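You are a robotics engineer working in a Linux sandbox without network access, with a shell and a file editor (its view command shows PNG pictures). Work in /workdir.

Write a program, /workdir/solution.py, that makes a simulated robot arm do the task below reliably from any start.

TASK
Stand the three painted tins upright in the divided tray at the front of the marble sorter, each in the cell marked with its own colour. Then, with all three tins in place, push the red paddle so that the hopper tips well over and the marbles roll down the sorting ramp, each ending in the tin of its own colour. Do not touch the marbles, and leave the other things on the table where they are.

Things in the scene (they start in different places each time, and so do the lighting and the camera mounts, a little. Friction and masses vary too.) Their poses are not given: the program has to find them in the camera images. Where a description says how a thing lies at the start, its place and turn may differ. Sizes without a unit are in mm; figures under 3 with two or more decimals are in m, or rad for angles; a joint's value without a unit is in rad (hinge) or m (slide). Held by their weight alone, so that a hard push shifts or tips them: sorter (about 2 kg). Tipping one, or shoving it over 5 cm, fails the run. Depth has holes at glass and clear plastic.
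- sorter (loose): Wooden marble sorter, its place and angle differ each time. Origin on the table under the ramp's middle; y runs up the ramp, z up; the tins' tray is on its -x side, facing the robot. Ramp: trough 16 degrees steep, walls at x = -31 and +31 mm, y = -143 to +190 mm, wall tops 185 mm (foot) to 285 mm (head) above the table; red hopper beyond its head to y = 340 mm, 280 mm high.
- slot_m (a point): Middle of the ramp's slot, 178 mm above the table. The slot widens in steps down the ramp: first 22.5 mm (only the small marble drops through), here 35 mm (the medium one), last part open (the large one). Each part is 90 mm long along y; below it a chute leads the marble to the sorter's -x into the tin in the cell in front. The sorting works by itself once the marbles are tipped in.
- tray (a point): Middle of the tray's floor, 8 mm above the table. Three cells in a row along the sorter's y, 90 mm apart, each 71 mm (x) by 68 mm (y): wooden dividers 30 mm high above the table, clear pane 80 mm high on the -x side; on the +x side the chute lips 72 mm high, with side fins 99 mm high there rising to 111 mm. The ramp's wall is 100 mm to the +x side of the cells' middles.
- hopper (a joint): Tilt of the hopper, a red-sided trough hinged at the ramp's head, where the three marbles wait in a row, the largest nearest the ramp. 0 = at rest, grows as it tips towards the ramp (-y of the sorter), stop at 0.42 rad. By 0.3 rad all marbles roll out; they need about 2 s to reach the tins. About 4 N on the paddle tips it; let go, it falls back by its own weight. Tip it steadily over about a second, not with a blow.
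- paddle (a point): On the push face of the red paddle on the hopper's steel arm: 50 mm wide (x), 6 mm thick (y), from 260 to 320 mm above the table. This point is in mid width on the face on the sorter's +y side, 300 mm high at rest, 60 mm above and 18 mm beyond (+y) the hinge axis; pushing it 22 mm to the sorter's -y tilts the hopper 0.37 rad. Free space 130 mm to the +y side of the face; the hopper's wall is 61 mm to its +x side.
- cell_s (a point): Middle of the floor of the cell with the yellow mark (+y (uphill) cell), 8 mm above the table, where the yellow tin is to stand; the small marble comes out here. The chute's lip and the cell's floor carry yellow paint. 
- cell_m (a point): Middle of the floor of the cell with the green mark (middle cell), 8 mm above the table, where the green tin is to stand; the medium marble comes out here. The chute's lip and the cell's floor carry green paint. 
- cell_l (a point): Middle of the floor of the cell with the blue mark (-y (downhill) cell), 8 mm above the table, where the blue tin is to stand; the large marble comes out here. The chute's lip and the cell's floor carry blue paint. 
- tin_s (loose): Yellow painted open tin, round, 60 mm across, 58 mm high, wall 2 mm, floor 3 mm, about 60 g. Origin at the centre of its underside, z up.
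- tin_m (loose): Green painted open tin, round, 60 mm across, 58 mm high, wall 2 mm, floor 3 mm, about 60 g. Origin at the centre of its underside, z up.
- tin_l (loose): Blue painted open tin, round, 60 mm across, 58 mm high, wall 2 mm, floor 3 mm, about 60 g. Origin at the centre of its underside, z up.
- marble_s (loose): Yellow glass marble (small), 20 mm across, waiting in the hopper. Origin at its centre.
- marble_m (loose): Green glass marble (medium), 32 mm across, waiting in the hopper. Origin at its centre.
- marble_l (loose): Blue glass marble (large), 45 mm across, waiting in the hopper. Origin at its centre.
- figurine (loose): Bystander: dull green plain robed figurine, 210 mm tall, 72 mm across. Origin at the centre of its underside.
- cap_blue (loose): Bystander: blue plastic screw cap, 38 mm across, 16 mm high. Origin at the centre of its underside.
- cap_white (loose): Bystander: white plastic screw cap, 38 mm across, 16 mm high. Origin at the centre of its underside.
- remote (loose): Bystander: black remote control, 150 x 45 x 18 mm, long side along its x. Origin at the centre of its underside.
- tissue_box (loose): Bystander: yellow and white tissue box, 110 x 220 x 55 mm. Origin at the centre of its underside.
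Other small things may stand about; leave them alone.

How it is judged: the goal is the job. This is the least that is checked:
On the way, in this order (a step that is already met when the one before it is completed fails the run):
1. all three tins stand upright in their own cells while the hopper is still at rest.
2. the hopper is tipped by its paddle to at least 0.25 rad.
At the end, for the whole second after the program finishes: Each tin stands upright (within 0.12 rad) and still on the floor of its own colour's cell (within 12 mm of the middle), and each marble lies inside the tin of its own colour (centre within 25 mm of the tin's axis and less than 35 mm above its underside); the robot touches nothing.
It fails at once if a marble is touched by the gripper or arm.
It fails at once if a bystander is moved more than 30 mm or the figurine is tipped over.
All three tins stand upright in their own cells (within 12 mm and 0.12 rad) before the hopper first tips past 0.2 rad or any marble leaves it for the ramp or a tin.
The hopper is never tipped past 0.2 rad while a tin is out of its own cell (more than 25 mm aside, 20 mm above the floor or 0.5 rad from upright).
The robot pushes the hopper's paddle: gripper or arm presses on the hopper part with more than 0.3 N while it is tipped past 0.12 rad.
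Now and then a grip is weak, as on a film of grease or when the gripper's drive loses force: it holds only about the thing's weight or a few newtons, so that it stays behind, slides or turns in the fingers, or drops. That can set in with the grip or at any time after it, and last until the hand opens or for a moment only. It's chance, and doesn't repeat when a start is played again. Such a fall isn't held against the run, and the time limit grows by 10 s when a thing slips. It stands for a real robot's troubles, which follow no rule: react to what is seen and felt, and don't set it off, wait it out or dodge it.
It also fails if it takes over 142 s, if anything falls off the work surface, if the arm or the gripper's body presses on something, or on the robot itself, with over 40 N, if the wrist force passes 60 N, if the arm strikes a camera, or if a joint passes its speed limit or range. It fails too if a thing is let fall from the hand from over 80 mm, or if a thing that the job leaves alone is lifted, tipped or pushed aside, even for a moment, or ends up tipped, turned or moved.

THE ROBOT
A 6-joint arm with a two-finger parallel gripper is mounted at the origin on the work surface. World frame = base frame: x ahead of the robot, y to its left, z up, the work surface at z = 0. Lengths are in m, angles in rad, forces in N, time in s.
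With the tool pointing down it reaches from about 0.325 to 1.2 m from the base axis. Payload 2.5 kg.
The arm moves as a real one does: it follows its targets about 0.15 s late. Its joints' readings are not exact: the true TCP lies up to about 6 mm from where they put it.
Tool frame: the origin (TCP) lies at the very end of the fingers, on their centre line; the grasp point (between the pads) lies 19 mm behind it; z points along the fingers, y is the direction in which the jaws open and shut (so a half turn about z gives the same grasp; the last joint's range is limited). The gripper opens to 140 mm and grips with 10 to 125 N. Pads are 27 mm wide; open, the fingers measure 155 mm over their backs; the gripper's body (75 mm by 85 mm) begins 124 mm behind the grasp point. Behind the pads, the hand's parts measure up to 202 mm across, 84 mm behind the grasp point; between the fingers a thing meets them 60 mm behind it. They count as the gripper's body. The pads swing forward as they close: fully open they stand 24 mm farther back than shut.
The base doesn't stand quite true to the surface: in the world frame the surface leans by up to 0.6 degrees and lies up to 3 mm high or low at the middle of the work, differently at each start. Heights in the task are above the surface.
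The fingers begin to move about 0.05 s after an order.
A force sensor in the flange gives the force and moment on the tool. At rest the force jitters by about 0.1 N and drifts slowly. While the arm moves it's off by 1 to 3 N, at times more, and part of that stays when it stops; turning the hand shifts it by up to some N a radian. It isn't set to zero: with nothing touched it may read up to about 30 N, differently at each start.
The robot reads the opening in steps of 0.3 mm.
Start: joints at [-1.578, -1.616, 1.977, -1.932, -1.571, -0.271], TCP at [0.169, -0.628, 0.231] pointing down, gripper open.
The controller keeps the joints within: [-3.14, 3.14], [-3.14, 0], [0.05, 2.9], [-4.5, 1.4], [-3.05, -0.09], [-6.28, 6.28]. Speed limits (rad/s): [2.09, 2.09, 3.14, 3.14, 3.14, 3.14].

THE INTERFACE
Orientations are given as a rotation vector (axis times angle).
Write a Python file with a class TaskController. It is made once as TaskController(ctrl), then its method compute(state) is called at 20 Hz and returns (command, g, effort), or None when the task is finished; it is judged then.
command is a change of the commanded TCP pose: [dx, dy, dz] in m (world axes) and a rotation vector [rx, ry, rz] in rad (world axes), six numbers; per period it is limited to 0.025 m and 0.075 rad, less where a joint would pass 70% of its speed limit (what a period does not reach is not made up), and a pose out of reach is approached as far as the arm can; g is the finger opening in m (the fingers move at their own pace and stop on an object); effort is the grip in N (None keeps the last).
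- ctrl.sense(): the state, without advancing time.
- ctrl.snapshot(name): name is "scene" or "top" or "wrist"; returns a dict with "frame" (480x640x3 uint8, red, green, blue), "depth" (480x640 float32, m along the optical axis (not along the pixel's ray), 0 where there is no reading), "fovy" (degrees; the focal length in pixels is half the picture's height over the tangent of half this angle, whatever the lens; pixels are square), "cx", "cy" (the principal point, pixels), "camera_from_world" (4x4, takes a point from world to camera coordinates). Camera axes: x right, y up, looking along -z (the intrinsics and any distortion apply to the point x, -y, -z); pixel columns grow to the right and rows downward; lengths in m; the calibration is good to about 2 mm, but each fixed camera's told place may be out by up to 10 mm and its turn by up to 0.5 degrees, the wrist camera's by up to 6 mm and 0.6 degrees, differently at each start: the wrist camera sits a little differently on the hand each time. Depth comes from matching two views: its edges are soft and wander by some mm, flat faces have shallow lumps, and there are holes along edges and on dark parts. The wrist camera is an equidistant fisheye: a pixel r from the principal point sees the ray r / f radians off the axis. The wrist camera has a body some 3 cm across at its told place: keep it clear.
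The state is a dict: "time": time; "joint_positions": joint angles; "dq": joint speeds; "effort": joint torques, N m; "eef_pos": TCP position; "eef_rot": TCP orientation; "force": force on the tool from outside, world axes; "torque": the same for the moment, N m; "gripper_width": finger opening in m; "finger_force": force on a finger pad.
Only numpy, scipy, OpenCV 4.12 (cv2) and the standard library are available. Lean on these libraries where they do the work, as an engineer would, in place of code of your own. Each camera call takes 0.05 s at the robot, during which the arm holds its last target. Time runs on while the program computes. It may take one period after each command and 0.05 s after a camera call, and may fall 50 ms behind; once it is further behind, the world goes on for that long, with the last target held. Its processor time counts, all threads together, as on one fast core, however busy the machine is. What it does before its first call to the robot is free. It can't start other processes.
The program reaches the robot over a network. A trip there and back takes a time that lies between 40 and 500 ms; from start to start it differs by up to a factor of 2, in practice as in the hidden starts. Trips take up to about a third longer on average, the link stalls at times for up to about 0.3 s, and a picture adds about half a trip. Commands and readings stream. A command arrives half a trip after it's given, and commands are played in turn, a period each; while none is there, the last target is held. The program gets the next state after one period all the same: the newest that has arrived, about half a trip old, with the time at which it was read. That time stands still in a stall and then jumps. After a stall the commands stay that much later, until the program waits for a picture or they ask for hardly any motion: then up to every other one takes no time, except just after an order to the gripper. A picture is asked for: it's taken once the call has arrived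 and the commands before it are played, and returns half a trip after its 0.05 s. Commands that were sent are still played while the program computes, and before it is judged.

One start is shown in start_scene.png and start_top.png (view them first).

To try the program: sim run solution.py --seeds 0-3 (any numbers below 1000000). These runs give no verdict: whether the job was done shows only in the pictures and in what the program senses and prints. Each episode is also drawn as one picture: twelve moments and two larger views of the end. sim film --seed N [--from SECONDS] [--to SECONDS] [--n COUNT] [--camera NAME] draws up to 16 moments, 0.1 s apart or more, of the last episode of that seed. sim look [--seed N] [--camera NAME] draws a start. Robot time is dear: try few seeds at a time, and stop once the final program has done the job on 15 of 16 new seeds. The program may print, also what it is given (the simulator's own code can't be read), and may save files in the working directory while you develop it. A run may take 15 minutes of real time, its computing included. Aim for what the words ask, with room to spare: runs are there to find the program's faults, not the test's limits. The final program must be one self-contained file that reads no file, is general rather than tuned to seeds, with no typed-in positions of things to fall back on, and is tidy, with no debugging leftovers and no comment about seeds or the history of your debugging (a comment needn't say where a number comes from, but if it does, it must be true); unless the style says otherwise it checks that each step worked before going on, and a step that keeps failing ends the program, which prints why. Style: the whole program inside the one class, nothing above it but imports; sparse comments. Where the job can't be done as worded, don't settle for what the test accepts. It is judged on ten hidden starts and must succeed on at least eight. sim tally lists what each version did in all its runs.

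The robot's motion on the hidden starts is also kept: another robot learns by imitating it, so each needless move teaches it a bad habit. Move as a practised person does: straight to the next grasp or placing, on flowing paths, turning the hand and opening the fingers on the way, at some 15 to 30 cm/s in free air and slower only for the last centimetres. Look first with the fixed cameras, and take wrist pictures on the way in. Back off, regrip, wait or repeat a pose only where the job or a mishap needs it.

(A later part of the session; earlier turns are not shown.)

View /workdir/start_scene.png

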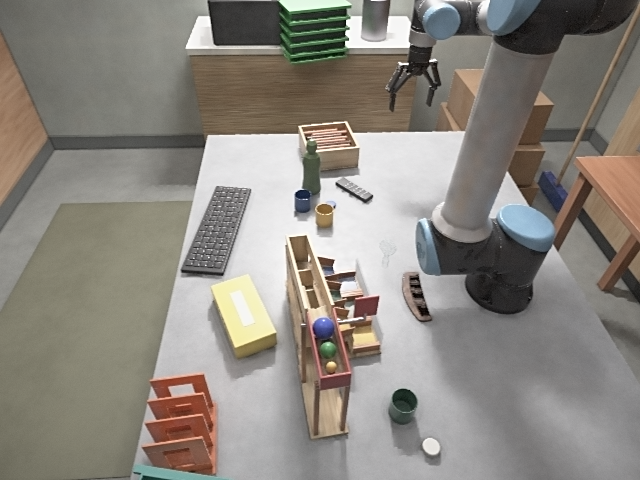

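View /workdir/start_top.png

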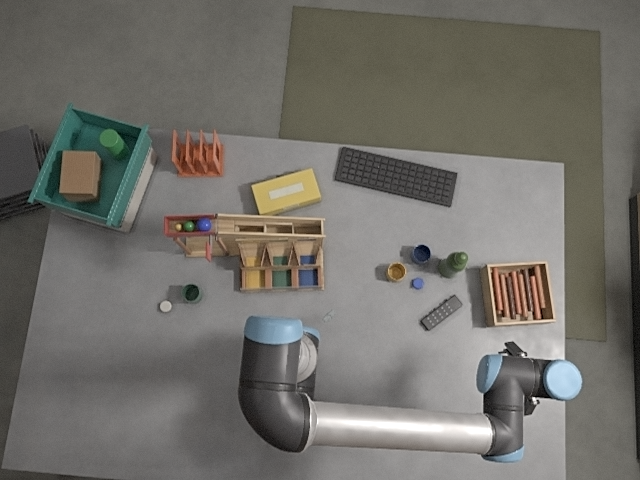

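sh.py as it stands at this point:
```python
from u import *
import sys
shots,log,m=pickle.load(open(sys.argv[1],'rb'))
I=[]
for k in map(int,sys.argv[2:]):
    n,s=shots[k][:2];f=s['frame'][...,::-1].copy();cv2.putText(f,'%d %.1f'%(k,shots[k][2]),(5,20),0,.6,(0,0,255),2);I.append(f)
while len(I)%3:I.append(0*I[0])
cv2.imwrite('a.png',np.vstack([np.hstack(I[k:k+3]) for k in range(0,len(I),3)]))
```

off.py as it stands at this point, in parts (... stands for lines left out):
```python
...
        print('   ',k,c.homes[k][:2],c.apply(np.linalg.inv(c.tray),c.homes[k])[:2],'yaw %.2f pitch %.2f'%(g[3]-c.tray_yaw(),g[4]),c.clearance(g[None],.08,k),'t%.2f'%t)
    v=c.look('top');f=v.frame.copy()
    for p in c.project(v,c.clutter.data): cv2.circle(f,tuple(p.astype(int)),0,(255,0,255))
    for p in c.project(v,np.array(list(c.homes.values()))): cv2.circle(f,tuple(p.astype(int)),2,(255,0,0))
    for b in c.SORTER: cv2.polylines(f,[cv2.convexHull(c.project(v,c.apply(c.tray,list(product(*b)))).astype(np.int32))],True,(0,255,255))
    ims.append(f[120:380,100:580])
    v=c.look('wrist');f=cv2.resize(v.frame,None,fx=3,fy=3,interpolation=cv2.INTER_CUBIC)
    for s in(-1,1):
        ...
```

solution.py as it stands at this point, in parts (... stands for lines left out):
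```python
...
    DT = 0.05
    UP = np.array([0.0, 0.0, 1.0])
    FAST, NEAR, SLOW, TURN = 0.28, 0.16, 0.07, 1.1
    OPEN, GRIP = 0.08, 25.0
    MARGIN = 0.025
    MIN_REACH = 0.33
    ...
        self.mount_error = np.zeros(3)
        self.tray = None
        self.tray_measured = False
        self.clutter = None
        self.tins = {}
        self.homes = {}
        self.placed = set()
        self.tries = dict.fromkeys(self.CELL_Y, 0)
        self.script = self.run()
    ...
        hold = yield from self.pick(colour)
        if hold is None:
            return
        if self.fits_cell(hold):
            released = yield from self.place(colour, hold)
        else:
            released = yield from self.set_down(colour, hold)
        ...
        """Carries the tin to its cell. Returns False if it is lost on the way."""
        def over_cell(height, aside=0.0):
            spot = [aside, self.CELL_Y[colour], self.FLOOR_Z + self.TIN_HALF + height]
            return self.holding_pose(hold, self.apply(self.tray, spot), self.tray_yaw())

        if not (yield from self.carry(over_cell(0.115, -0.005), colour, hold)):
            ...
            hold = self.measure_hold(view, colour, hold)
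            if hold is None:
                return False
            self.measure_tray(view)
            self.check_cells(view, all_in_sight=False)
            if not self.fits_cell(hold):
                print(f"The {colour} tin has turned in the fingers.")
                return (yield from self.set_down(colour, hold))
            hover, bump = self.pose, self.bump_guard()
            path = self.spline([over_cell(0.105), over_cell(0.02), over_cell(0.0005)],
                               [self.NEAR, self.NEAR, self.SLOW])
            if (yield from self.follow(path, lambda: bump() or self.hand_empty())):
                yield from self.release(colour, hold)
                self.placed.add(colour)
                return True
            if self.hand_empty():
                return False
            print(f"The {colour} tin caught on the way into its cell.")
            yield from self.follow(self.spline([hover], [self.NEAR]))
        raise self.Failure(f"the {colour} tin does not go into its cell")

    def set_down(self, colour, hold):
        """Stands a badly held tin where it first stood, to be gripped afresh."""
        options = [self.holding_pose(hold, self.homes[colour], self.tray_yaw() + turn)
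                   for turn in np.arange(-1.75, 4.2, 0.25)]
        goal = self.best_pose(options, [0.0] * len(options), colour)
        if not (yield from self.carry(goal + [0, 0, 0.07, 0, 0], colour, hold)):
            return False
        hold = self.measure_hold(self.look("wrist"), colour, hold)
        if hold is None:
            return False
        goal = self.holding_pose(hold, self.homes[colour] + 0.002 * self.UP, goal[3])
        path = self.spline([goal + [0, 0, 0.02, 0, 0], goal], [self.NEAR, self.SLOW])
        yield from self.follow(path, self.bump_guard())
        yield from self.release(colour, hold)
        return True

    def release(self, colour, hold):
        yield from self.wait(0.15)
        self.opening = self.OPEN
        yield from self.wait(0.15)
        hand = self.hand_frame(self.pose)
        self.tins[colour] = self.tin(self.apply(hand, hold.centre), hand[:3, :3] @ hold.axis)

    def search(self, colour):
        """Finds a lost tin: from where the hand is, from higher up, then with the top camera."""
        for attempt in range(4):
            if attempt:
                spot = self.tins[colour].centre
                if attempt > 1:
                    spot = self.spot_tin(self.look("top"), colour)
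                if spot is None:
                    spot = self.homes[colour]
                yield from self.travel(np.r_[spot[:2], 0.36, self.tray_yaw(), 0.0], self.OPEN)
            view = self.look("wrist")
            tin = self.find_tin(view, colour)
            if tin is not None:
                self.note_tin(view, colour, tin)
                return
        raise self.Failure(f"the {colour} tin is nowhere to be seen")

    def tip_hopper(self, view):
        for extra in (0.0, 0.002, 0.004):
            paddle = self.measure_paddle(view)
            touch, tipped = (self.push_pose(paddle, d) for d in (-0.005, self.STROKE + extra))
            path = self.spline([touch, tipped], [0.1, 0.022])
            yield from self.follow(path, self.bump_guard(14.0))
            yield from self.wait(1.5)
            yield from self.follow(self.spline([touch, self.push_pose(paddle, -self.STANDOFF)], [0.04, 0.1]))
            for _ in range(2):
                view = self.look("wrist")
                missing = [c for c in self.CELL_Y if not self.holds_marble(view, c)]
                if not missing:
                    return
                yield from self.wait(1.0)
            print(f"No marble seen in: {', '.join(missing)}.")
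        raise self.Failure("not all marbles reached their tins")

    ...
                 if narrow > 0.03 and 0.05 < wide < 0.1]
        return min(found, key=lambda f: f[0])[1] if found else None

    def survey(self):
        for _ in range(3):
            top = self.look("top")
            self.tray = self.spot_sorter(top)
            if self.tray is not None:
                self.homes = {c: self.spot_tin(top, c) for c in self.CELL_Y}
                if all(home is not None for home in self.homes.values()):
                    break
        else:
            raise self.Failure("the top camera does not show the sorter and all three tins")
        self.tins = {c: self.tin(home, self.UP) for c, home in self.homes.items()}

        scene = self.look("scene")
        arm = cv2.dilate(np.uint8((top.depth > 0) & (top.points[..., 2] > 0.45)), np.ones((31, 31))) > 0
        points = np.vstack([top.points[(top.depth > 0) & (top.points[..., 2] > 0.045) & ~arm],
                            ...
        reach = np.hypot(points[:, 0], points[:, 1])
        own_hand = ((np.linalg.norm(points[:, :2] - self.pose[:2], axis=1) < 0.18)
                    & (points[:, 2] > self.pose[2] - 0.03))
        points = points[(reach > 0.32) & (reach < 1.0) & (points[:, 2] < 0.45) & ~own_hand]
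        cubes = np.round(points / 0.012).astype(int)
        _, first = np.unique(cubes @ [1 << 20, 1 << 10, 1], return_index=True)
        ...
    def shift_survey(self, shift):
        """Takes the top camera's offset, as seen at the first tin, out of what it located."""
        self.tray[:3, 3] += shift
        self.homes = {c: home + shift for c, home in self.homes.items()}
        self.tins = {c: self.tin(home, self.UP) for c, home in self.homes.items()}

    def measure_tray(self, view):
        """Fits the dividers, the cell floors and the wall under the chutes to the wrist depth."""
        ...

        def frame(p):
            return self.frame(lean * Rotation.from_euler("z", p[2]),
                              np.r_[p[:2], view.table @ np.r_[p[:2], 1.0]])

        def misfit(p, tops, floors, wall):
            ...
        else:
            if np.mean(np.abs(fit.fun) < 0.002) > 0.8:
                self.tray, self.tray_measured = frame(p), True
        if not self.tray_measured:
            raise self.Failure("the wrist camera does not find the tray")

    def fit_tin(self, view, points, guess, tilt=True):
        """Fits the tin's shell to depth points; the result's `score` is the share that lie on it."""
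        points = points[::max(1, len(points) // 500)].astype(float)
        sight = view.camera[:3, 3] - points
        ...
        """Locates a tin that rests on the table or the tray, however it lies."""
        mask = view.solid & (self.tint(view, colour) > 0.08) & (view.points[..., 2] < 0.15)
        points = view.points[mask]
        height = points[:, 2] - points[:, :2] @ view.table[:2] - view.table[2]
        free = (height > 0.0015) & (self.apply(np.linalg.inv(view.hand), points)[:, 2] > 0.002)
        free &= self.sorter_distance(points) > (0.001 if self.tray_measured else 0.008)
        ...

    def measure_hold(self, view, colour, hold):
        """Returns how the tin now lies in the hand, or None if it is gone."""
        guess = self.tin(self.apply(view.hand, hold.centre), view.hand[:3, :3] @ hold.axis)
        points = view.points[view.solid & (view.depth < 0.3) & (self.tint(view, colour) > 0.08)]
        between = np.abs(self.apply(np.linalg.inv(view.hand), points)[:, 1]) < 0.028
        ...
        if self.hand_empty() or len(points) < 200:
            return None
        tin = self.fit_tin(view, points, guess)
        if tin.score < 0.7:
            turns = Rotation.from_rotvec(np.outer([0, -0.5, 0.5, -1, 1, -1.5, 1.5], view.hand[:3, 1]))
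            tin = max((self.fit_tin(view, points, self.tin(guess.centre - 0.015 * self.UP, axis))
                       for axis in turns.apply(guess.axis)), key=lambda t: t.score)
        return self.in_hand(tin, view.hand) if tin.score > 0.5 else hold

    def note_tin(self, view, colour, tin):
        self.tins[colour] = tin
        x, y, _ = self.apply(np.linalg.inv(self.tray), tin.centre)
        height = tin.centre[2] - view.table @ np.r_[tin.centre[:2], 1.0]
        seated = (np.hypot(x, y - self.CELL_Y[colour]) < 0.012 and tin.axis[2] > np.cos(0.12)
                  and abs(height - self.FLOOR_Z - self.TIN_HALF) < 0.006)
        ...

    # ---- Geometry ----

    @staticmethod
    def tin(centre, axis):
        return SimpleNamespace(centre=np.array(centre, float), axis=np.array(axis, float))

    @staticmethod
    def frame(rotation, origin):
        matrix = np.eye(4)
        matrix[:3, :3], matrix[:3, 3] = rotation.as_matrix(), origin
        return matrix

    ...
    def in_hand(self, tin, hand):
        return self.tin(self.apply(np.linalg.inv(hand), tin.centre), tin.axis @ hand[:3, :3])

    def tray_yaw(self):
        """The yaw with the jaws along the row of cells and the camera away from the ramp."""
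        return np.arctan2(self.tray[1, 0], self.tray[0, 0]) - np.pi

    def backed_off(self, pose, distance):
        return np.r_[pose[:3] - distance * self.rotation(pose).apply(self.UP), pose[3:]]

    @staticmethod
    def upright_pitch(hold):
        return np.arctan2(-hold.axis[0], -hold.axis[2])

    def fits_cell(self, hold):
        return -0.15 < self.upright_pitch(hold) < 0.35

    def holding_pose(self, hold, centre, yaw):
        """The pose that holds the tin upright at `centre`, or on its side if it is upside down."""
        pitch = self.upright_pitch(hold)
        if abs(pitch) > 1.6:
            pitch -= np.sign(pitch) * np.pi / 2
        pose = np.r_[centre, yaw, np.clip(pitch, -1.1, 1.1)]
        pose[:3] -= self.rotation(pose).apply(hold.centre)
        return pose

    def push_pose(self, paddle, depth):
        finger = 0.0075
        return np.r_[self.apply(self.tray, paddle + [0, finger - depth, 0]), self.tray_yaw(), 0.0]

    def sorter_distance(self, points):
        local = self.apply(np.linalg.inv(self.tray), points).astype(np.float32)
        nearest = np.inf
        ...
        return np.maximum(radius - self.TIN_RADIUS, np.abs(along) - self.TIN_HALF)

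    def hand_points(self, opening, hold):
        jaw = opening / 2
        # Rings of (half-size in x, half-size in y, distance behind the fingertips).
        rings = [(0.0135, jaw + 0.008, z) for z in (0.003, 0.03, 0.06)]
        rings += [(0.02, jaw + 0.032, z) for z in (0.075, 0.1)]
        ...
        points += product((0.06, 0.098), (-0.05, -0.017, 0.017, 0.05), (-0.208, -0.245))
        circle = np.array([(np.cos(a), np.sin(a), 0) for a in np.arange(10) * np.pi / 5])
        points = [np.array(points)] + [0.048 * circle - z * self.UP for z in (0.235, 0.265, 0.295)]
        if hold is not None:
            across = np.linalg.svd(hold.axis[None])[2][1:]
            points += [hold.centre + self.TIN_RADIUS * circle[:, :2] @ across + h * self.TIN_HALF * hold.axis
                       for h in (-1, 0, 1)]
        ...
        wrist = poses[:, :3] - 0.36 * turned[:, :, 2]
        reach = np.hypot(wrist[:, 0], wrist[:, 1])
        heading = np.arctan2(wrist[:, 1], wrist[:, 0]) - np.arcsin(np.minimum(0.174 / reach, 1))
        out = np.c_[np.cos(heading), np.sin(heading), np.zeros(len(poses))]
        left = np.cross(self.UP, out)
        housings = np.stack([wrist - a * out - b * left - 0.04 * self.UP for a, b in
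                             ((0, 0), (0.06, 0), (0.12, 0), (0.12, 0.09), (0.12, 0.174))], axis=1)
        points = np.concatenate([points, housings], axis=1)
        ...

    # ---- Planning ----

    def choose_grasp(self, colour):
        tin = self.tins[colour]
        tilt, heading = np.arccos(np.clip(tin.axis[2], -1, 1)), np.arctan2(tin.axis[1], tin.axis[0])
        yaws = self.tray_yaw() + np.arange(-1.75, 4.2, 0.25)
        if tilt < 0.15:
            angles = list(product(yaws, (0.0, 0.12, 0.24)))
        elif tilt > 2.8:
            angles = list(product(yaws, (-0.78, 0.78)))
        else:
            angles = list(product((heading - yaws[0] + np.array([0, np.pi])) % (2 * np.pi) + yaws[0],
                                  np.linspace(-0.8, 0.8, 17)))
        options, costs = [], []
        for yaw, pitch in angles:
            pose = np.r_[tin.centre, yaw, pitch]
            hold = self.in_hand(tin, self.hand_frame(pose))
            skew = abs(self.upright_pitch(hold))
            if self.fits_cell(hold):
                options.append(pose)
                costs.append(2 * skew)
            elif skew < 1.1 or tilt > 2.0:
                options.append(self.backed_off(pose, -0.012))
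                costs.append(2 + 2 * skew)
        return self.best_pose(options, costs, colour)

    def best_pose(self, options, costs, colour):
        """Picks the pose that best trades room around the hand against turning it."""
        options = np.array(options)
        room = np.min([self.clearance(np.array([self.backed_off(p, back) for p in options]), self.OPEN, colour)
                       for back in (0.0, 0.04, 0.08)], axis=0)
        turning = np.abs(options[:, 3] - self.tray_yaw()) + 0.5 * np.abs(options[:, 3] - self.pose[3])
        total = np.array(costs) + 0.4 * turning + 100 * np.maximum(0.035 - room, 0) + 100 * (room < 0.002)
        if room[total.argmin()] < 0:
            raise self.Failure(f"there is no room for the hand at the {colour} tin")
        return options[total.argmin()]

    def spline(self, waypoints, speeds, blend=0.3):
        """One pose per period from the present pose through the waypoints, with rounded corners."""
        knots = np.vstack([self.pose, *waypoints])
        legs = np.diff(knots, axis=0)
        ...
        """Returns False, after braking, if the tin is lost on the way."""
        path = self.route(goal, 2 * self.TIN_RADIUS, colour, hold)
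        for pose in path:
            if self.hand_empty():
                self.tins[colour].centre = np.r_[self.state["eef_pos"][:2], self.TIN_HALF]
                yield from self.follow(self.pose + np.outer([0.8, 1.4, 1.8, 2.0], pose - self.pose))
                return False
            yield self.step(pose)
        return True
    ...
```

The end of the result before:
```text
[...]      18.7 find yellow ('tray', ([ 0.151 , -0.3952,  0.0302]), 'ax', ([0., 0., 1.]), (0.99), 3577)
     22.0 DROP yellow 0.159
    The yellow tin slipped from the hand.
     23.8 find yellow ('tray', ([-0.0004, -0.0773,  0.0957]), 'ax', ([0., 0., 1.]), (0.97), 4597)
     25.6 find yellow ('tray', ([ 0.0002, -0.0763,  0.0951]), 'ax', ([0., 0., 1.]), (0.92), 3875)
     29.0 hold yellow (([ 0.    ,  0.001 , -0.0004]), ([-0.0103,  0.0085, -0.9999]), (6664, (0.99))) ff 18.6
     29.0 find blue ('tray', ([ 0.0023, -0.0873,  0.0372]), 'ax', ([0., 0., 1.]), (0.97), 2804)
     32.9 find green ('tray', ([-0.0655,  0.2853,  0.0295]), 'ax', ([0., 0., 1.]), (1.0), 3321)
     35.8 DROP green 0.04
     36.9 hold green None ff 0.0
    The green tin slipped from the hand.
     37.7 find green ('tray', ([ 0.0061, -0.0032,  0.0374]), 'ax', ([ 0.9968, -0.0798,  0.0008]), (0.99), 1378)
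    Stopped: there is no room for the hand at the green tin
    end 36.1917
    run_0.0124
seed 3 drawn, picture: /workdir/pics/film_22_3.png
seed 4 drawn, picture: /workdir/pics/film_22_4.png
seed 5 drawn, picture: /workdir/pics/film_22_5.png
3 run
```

```bash
cd /workdir; sim film --seed 3 --from 6.5 --to 13.27 --n 12 --camera wrist; cp pics/part_3_0.png p1.png; ls pics;python3 sh.py data/run_0.0653.pkl 3 4 5; cp a.png b.png; python3 sh.py data/run_0.0124.pkl -3 -2 -1
```

View /workdir/pics/film_22_3.png

View /workdir/b.png

View /workdir/a.png

```text
picture: /workdir/pics/part_1_3.png
film_15_0.png
film_16_0.png
film_19_0.png
film_19_1.png
film_19_2.png
film_22_3.png
film_22_4.png
film_22_5.png
part_0_0.png
part_1_3.png
cp: cannot stat 'pics/part_3_0.png': No such file or directory
```

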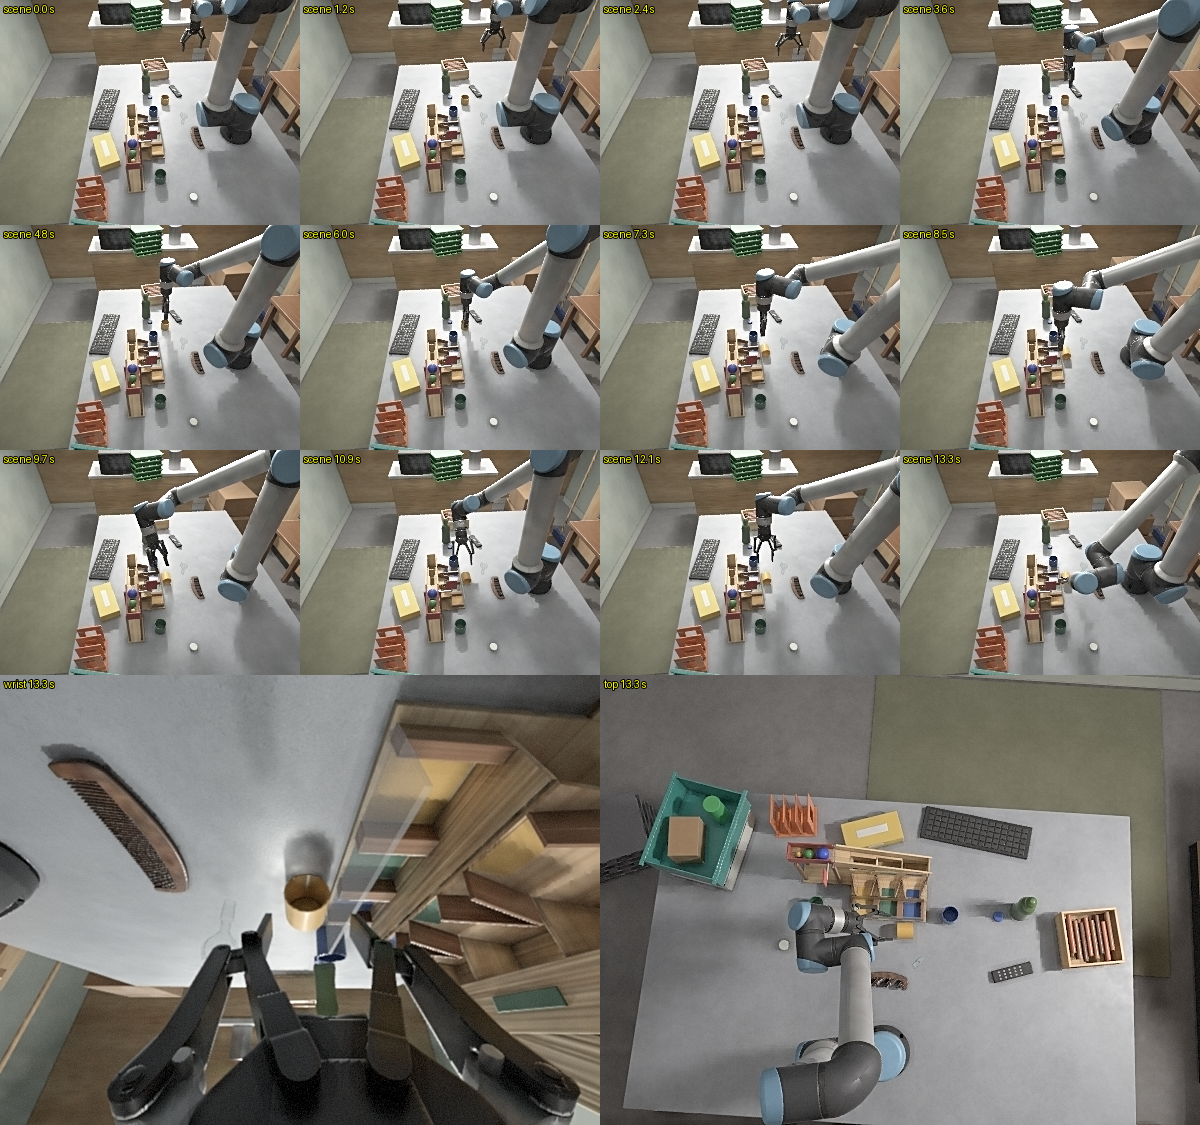

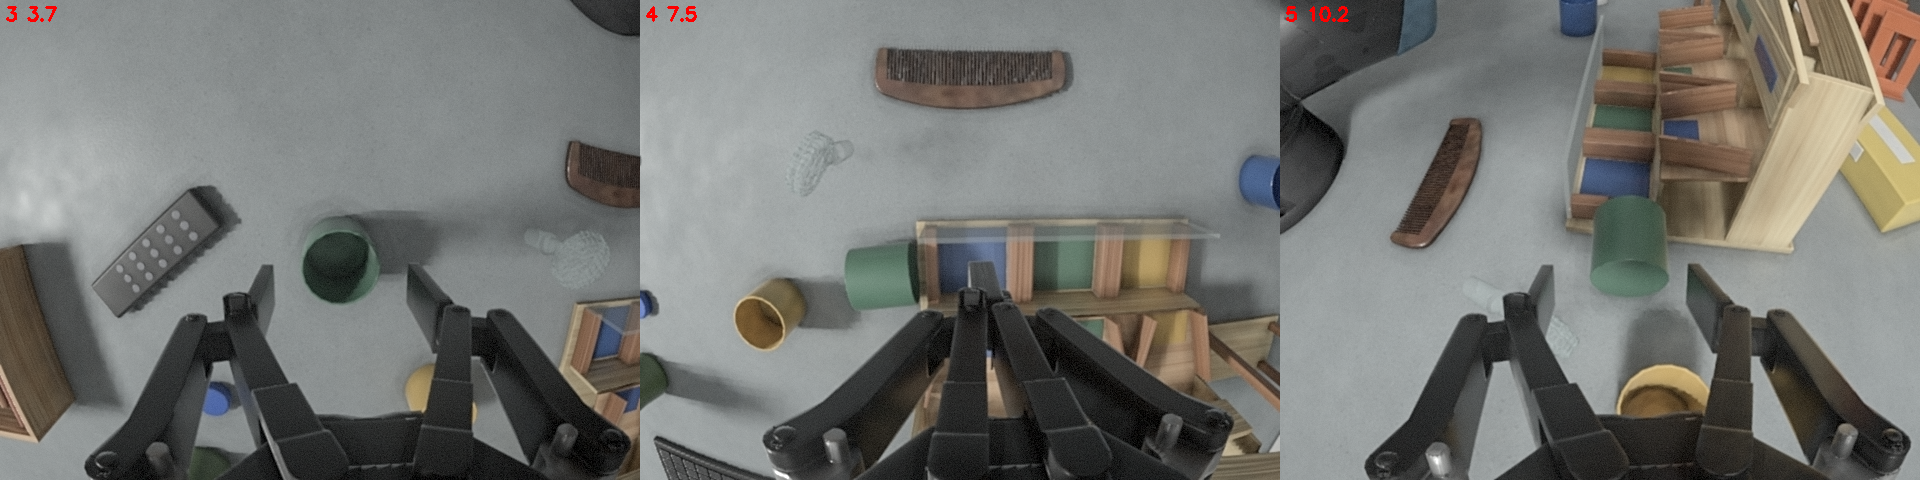

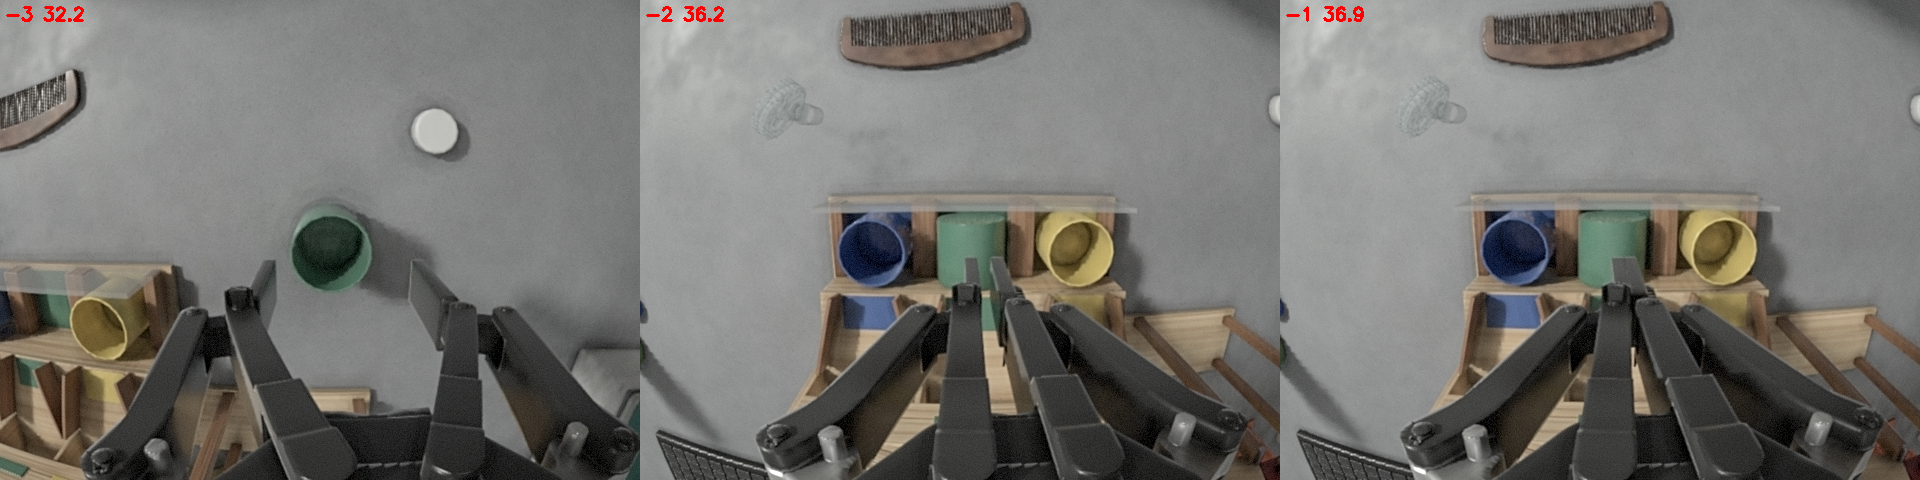

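```bash
cd /workdir; python3 - <<'E'
s=open('solution.py').read()
def rep(a,b):
    global s
    assert s.count(a)==1,a
    s=s.replace(a,b)
def sub(a,b,new):
    global s
    i=s.index(a);j=s.index(b,i);s=s[:i]+new+s[j:]
rep("OPEN, GRIP = 0.08, 25.0","OPEN, GRIP = 0.08, 15.0")
rep("        self.homes = {}\n","")
rep("        self.clutter = None\n","        self.clutter = None\n        self.free_spots = None\n")
sub("        if self.fits_cell(hold):\n            released","    def pick(",'''        if not self.fits_cell(hold):
            yield from self.carry(self.pose + [0, 0, 0.12, 0, 0], colour, hold)
            hold = self.measure_hold(self.look("wrist"), colour, hold)
        if hold is not None:
            put = self.place if self.fits_cell(hold) else self.set_down
            if (yield from put(colour, hold)):
                return
        print(f"The {colour} tin slipped from the hand.")
        self.opening = self.OPEN
        yield from self.wait(0.4)
        yield from self.search(colour)

''')
rep('''            return self.holding_pose(hold, self.apply(self.tray, spot), self.tray_yaw())''','''            return self.holding_pose(hold, self.apply(self.tray, spot), self.tray_yaw(), self.upright_pitch(hold))''')
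rep('''            self.measure_tray(view)
''','''            self.measure_tray(view)
            if not self.tray_measured:
                raise self.Failure("the wrist camera does not find the tray")
''')
rep('''        if not self.tray_measured:
            raise self.Failure("the wrist camera does not find the tray")

    def fit_tin''','''
    def fit_tin''')
rep('''            if self.hand_empty():
                return False
            print(f"The {colour} tin caught on the way into its cell.")
            yield from self.follow(self.spline([hover], [self.NEAR]))
''','''            yield from self.follow(self.spline([np.r_[self.pose[:2], hover[2:]]], [self.NEAR]))
            if self.hand_empty():
                return False
            print(f"The {colour} tin caught on the way into its cell.")
''')
sub("    def set_down(","    def tip_hopper(",'''    def set_down(self, colour, hold):
        """Puts a badly held tin on a free spot, turned towards upright, to be gripped afresh."""
        nearest = np.argsort(np.linalg.norm(self.free_spots - self.pose[:3], axis=1))[:30]
        choices = list(product(self.free_spots[nearest], self.yaws()[::2]))
        options = np.array([self.resting_pose(hold, spot, yaw) for spot, yaw in choices])
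        # Leaning away from the base keeps the hand clear of the arm.
        outward = np.cos(options[:, 3] - np.arctan2(options[:, 1], options[:, 0])) * options[:, 4]
        costs = (4 * (np.abs(options[:, 4]) - outward)
                 + 3 * np.linalg.norm(options[:, :2] - self.pose[:2], axis=1))
        spot, yaw = choices[self.best_pose(options, costs, colour, hold)]
        if not (yield from self.carry(np.r_[spot[:2], 0.15, yaw, 0.0], colour, hold)):
            return False
        view = self.look("wrist")
        hold = self.measure_hold(view, colour, hold)
        if hold is None:
            return False
        spot = np.r_[spot[:2], self.table_height(view, spot)]
        goal = self.resting_pose(hold, spot, yaw)
        if not (yield from self.carry(goal + [0, 0, 0.04, 0, 0], colour, hold)):
            return False
        yield from self.follow(self.spline([goal], [self.SLOW]), self.bump_guard())
        yield from self.release(colour, hold)
        yield from self.wait(0.3)
        axis = self.tins[colour].axis
        axis = self.UP if axis[2] > 0.7 else axis * [1, 1, 0] / np.hypot(*axis[:2])
        self.tins[colour] = self.tin(spot + self.TIN_HALF * self.UP, axis)
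        return True

    def release(self, colour, hold):
        yield from self.wait(0.15)
        self.opening = self.OPEN
        yield from self.wait(0.15)
        self.tins[colour] = self.in_world(hold, self.hand_frame(self.pose))

    def search(self, colour):
        """Finds a lost tin: from where the hand is, from higher up, then with the top camera."""
        for attempt in range(4):
            if attempt:
                spot = self.tins[colour].centre
                if attempt > 1:
                    spot = self.spot_tin(self.look("top"), colour)
                if spot is None:
                    spot = self.apply(self.tray, [0, -0.25 * np.sign(self.pose[1]), 0])
                spot = spot[:2] * max(1, 0.4 / np.hypot(*spot[:2]))
                yield from self.travel(np.r_[spot, 0.36, self.tray_yaw(), 0.0], self.OPEN)
            view = self.look("wrist")
            if not self.tray_measured:
                self.measure_tray(view)
            tin = self.find_tin(view, colour)
            if tin is not None:
                self.note_tin(view, colour, tin)
                return
        raise self.Failure(f"the {colour} tin is nowhere to be seen")

''')
rep('''                self.homes = {c: self.spot_tin(top, c) for c in self.CELL_Y}
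                if all(home is not None for home in self.homes.values()):''','''                spots = {c: self.spot_tin(top, c) for c in self.CELL_Y}
                if all(spot is not None for spot in spots.values()):''')
rep('''        self.tins = {c: self.tin(home, self.UP) for c, home in self.homes.items()}

        scene''','''        self.tins = {c: self.tin(spot, self.UP) for c, spot in spots.items()}
        self.free_spots = self.spot_free_table(top)

        scene''')
rep('''        self.homes = {c: home + shift for c, home in self.homes.items()}
        self.tins = {c: self.tin(home, self.UP) for c, home in self.homes.items()}
''','''        self.tins = {c: self.tin(tin.centre + shift, tin.axis) for c, tin in self.tins.items()}
''')
rep("(reach < 1.0)","(reach < 1.15)")
rep("    def survey(self):",'''    def spot_free_table(self, view):
        """Points of the table with no edge of any thing near them."""
        edges = cv2.Canny(cv2.GaussianBlur(view.frame, (0, 0), 1.2), 25, 45)
        room = cv2.distanceTransform(255 - edges, cv2.DIST_L2, 3) * view.depth / view.focal
        points = view.points[::14, ::14][(room[::14, ::14] > 0.08)]
        reach = np.hypot(points[:, 0], points[:, 1])
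        return points[(np.abs(points[:, 2]) < 0.03) & (reach > 0.38) & (reach < 0.85) & (points[:, 0] > 0.1)] * [1, 1, 0]

    def survey(self):''')
rep("    def tint(",'''    @staticmethod
    def table_height(view, points):
        return points[..., :2] @ view.table[:2] + view.table[2]

    def tint(''')
rep("np.r_[p[:2], view.table @ np.r_[p[:2], 1.0]])","np.r_[p[:2], self.table_height(view, p)])")
rep("height = points[:, 2] - points[:, :2] @ view.table[:2] - view.table[2]","height = points[:, 2] - self.table_height(view, points)")
rep("view.table @ np.r_[tin.centre[:2], 1.0]","self.table_height(view, tin.centre)")
rep("guess = self.tin(self.apply(view.hand, hold.centre), view.hand[:3, :3] @ hold.axis)","guess = self.in_world(hold, view.hand)")
sub("        if tin.score < 0.7:\n            turns","    def note_tin",'''        if tin.score < 0.85 or not self.fits_cell(self.in_hand(tin, view.hand)):
            turns = Rotation.from_rotvec(np.outer(np.arange(8) * np.pi / 4, view.hand[:3, 1]))
            guesses = [self.tin(tin.centre, -tin.axis)]
            guesses += [self.tin(guess.centre - 0.01 * self.UP, axis) for axis in turns.apply(guess.axis)]
            tin = max([tin] + [self.fit_tin(view, points, g) for g in guesses], key=lambda t: t.score)
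        return self.in_hand(tin, view.hand) if tin.score > 0.5 else hold

''')
rep("    def tray_yaw(self):",'''    def in_world(self, hold, hand):
        return self.tin(self.apply(hand, hold.centre), hand[:3, :3] @ hold.axis)

    def yaws(self):
        """A full turn of headings that keeps the last joint within its range."""
        return self.tray_yaw() + np.arange(-1.75, 4.5, 0.25)

    def tray_yaw(self):''')
sub("    def fits_cell(","    def push_pose",'''    def fits_cell(self, hold):
        return -0.15 < self.upright_pitch(hold) < 0.35 and abs(hold.axis[1]) < 0.45

    def holding_pose(self, hold, centre, yaw, pitch):
        pose = np.r_[centre, yaw, pitch]
        pose[:3] -= self.rotation(pose).apply(hold.centre)
        return pose

    def resting_pose(self, hold, spot, yaw):
        """Rests the tin on the table as near upright as the hand can lean; it tips the rest itself."""
        pitch = np.clip(self.upright_pitch(hold), -1.0, 1.0) if abs(hold.axis[1]) < 0.7 else 0.0
        pose = self.holding_pose(hold, spot, yaw, pitch)
        axis = self.rotation(pose).apply(hold.axis)
        pose[2] += self.TIN_RADIUS * np.hypot(*axis[:2]) + self.TIN_HALF * abs(axis[2]) + 0.001
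        return pose

''')
sub("        jaw = opening / 2\n","        if hold is not None:\n            across",'''        def grid(x, y, behind):
            return np.array(list(product(x, y, -np.asarray(behind))))

        jaw = opening / 2
        circle = np.array([(np.cos(a), np.sin(a), 0) for a in np.arange(12) * np.pi / 6])
        points = [
            grid(np.linspace(-0.0135, 0.0135, 4), (-jaw - 0.008, -jaw, jaw, jaw + 0.008),
                 (0.003, 0.02, 0.04, 0.06)),                                                # pads
            grid((-0.02, 0.02), np.linspace(-1, 1, 7) * (jaw + 0.032), (0.075, 0.1)),       # knuckles
            grid((-0.02, 0.02), (-0.07, 0.07), (0.125, 0.15)),                              # links
            grid((-0.0375, 0, 0.0375), (-0.0425, 0, 0.0425), (0.145, 0.175, 0.205)),        # body
            grid((0.06, 0.098), (-0.05, -0.017, 0.017, 0.05), (0.208, 0.245)),              # camera
            *(0.048 * circle - behind * self.UP for behind in (0.235, 0.265, 0.295))]       # flange
''')
rep('''        out = np.c_[np.cos(heading), np.sin(heading), np.zeros(len(poses))]
        left = np.cross(self.UP, out)
''','''        left = np.c_[-np.sin(heading), np.cos(heading), np.zeros(len(poses))]
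        out = np.cross(turned[:, :, 2], left)
        out /= np.linalg.norm(out, axis=1, keepdims=True)
''')
sub("    def choose_grasp(","    def spline(",'''    def choose_grasp(self, colour):
        tin = self.tins[colour]
        yaws = self.yaws()
        if tin.axis[2] > np.cos(0.15):
            choices = product(yaws, (0.0, 0.12, 0.24), [0.0])
        else:
            square = np.arctan2(tin.axis[1], tin.axis[0]) + np.arange(4) * np.pi / 2
            yaws = np.r_[yaws, (square - yaws[0]) % (2 * np.pi) + yaws[0]]
            choices = product(yaws, (-0.5, -0.25, 0.0, 0.25, 0.5), (0.0, 0.007, 0.012))
        options, costs = [], []
        for yaw, pitch, deeper in choices:
            pose = self.backed_off(np.r_[tin.centre, yaw, pitch], -deeper)
            hold = self.in_hand(tin, self.hand_frame(pose))
            skew, askew = abs(self.upright_pitch(hold)), abs(hold.axis[1])
            if self.fits_cell(hold):
                cost = 2 * skew + 6 * askew + 100 * deeper
            elif deeper and askew < 0.45:
                cost = 3 + 0.5 * skew + 12 * askew - 70 * deeper
            elif deeper and askew > 0.98:
                cost = 7 + 3 * abs(pitch) + 100 * (1 - askew)
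            else:
                continue
            options.append(pose)
            costs.append(cost)
        return options[self.best_pose(np.array(options), costs, colour)]

    def best_pose(self, options, costs, colour, hold=None):
        """The index of the pose that best trades room around the hand against turning it."""
        room = np.min([self.clearance(self.backed_off(options, back), self.OPEN, colour, hold)
                       for back in (0.0, 0.03, 0.08)], axis=0)
        turning = np.abs(options[:, 3] - self.tray_yaw()) + 0.5 * np.abs(options[:, 3] - self.pose[3])
        total = costs + 0.4 * turning + 100 * np.maximum(0.035 - room, 0) + 100 * (room < 0.003)
        if room[total.argmin()] < 0:
            raise self.Failure(f"there is no room for the hand to work on the {colour} tin")
        return total.argmin()

''')
rep("        return np.r_[pose[:3] - distance * self.rotation(pose).apply(self.UP), pose[3:]]","        return np.concatenate([pose[..., :3] - distance * self.rotation(pose).apply(self.UP), pose[..., 3:]], axis=-1)")
open('solution.py','w').write(s)
E
sed -i 's/c.homes\[k\]/c.tins[k].centre/g; s/list(c.homes.values())/[t.centre for t in c.tins.values()]/' off.py
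sed -i 's/^    for b in c.SORTER/    for p in c.project(v,c.free_spots): cv2.circle(f,tuple(p.astype(int)),2,(0,255,0))\n&/; s/f\[120:380,100:580\]/f[120:440,100:580]/' off.py
OMP_NUM_THREADS=1 python3 off.py | cut -c1-110
```

View /workdir/a.png

```text
0 t0.18 tray [0.443 0.008] -0.159 mount [ 3.6 -1.2  1.5] 4353 fig 0.216
    yellow [ 0.408 -0.373] [ 0.026 -0.381] yaw 0.00 pitch 0.00 [0.107] t0.03
    green [0.471 0.27 ] [-0.013  0.264] yaw 0.00 pitch 0.24 [0.047] t0.03
    blue [ 0.573 -0.334] [ 0.183 -0.317] yaw -1.25 pitch 0.00 [0.036] t0.03
1 t0.16 tray [0.451 0.099] 0.134 mount [2.1 4.5 1.5] 3728 fig 0.192
    yellow [ 0.48  -0.226] [-0.015 -0.327] yaw 0.00 pitch 0.00 [0.047] t0.02
    green [ 0.466 -0.378] [-0.049 -0.475] yaw -0.25 pitch 0.00 [0.037] t0.03
    blue [0.4   0.391] [-0.012  0.295] yaw 0.00 pitch 0.12 [0.052] t0.03
2 t0.20 tray [0.502 0.004] -0.127 mount [ 4.8 -0.6 -0.9] 3994 fig 0.20400000000000001
    yellow [ 0.615 -0.244] [ 0.143 -0.232] yaw 1.25 pitch 0.00 [0.037] t0.02
    green [0.417 0.207] [-0.111  0.19 ] yaw 0.00 pitch 0.00 [0.056] t0.03
    blue [ 0.51  -0.381] [ 0.056 -0.381] yaw 0.00 pitch 0.24 [0.037] t0.04
3 t0.17 tray [0.513 0.006] 0.034 mount [0.6 0.  2.1] 4642 fig 0.228
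    yellow [ 0.411 -0.336] [-0.114 -0.338] yaw 0.00 pitch 0.00 [0.06] t0.03
    green [0.514 0.277] [0.01  0.271] yaw -0.25 pitch 0.24 [0.042] t0.03
    blue [ 0.509 -0.224] [-0.012 -0.23 ] yaw 0.25 pitch 0.00 [0.039] t0.03
4 t0.17 tray [0.42  0.115] 0.008 mount [-0.9  0.  -4.2] 4386 fig 0.24
    yellow [ 0.474 -0.186] [ 0.052 -0.301] yaw 0.00 pitch 0.00 [0.087] t0.03
    green [ 0.327 -0.292] [-0.096 -0.406] yaw 0.00 pitch 0.00 [0.102] t0.02
    blue [0.329 0.364] [-0.089  0.249] yaw 0.00 pitch 0.00 [0.057] t0.02
5 t0.17 tray [0.451 0.045] -0.063 mount [-4.5 -0.6 -2.1] 4179 fig 0.20400000000000001
    yellow [ 0.575 -0.359] [ 0.149 -0.395] yaw -1.00 pitch 0.00 [0.035] t0.03
    green [0.409 0.338] [-0.061  0.29 ] yaw 0.00 pitch 0.00 [0.06] t0.03
    blue [ 0.35  -0.259] [-0.082 -0.309] yaw 0.00 pitch 0.00 [0.107] t0.02
6 t0.16 tray [0.471 0.019] -0.056 mount [ 0.6 -1.8  3.9] 4637 fig 0.216
    yellow [ 0.491 -0.188] [ 0.032 -0.206] yaw 1.25 pitch 0.00 [0.039] t0.02
    green [ 0.492 -0.309] [ 0.04  -0.327] yaw 0.00 pitch 0.00 [0.042] t0.03
    blue [0.294 0.325] [-0.194  0.295] yaw 0.00 pitch 0.00 [0.134] t0.02
7 t0.17 tray [0.507 0.042] -0.073 mount [0.6 1.5 2.1] 4339 fig 0.20400000000000001
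    yellow [0.438 0.247] [-0.084  0.2  ] yaw 0.00 pitch 0.00 [0.034] t0.03
    green [ 0.505 -0.335] [ 0.026 -0.375] yaw 0.00 pitch 0.00 [0.056] t0.04
    blue [ 0.615 -0.277] [ 0.131 -0.31 ] yaw 0.00 pitch 0.00 [0.056] t0.04
8 t0.16 tray [ 0.467 -0.041] 0.076 mount [1.8 2.1 1.8] 4187 fig 0.228
    yellow [ 0.389 -0.254] [-0.094 -0.206] yaw 0.00 pitch 0.00 [0.042] t0.03
    green [ 0.564 -0.398] [ 0.069 -0.364] yaw -1.50 pitch 0.12 [0.035] t0.03
    blue [0.386 0.296] [-0.055  0.342] yaw 0.00 pitch 0.00 [0.099] t0.04
9 t0.17 tray [0.522 0.029] 0.082 mount [-0.3 -2.1  1.5] 3958 fig 0.20400000000000001
    yellow [ 0.488 -0.243] [-0.056 -0.268] yaw 0.00 pitch 0.00 [0.047] t0.02
    green [0.336 0.359] [-0.158  0.344] yaw 0.00 pitch 0.00 [0.17] t0.03
    blue [ 0.475 -0.393] [-0.081 -0.417] yaw -0.50 pitch 0.00 [0.042] t0.03
10 t0.15 tray [0.465 0.026] -0.137 mount [ 3.6  4.2 -3.3] 4166 fig 0.20400000000000001
    yellow [0.512 0.336] [0.005 0.313] yaw 0.00 pitch 0.12 [0.037] t0.02
    green [ 0.599 -0.331] [ 0.181 -0.336] yaw 0.00 pitch 0.00 [0.039] t0.02
    blue [ 0.329 -0.331] [-0.086 -0.372] yaw 0.00 pitch 0.00 [0.162] t0.02
11 t0.15 tray [ 0.441 -0.002] -0.129 mount [ 5.1 -2.1 -2.1] 4252 fig 0.216
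    yellow [ 0.442 -0.204] [ 0.028 -0.2  ] yaw 1.25 pitch 0.00 [0.034] t0.03
    green [ 0.335 -0.414] [-0.052 -0.422] yaw 0.00 pitch 0.00 [0.131] t0.02
    blue [0.311 0.329] [-0.171  0.311] yaw 0.00 pitch 0.00 [0.147] t0.02
```

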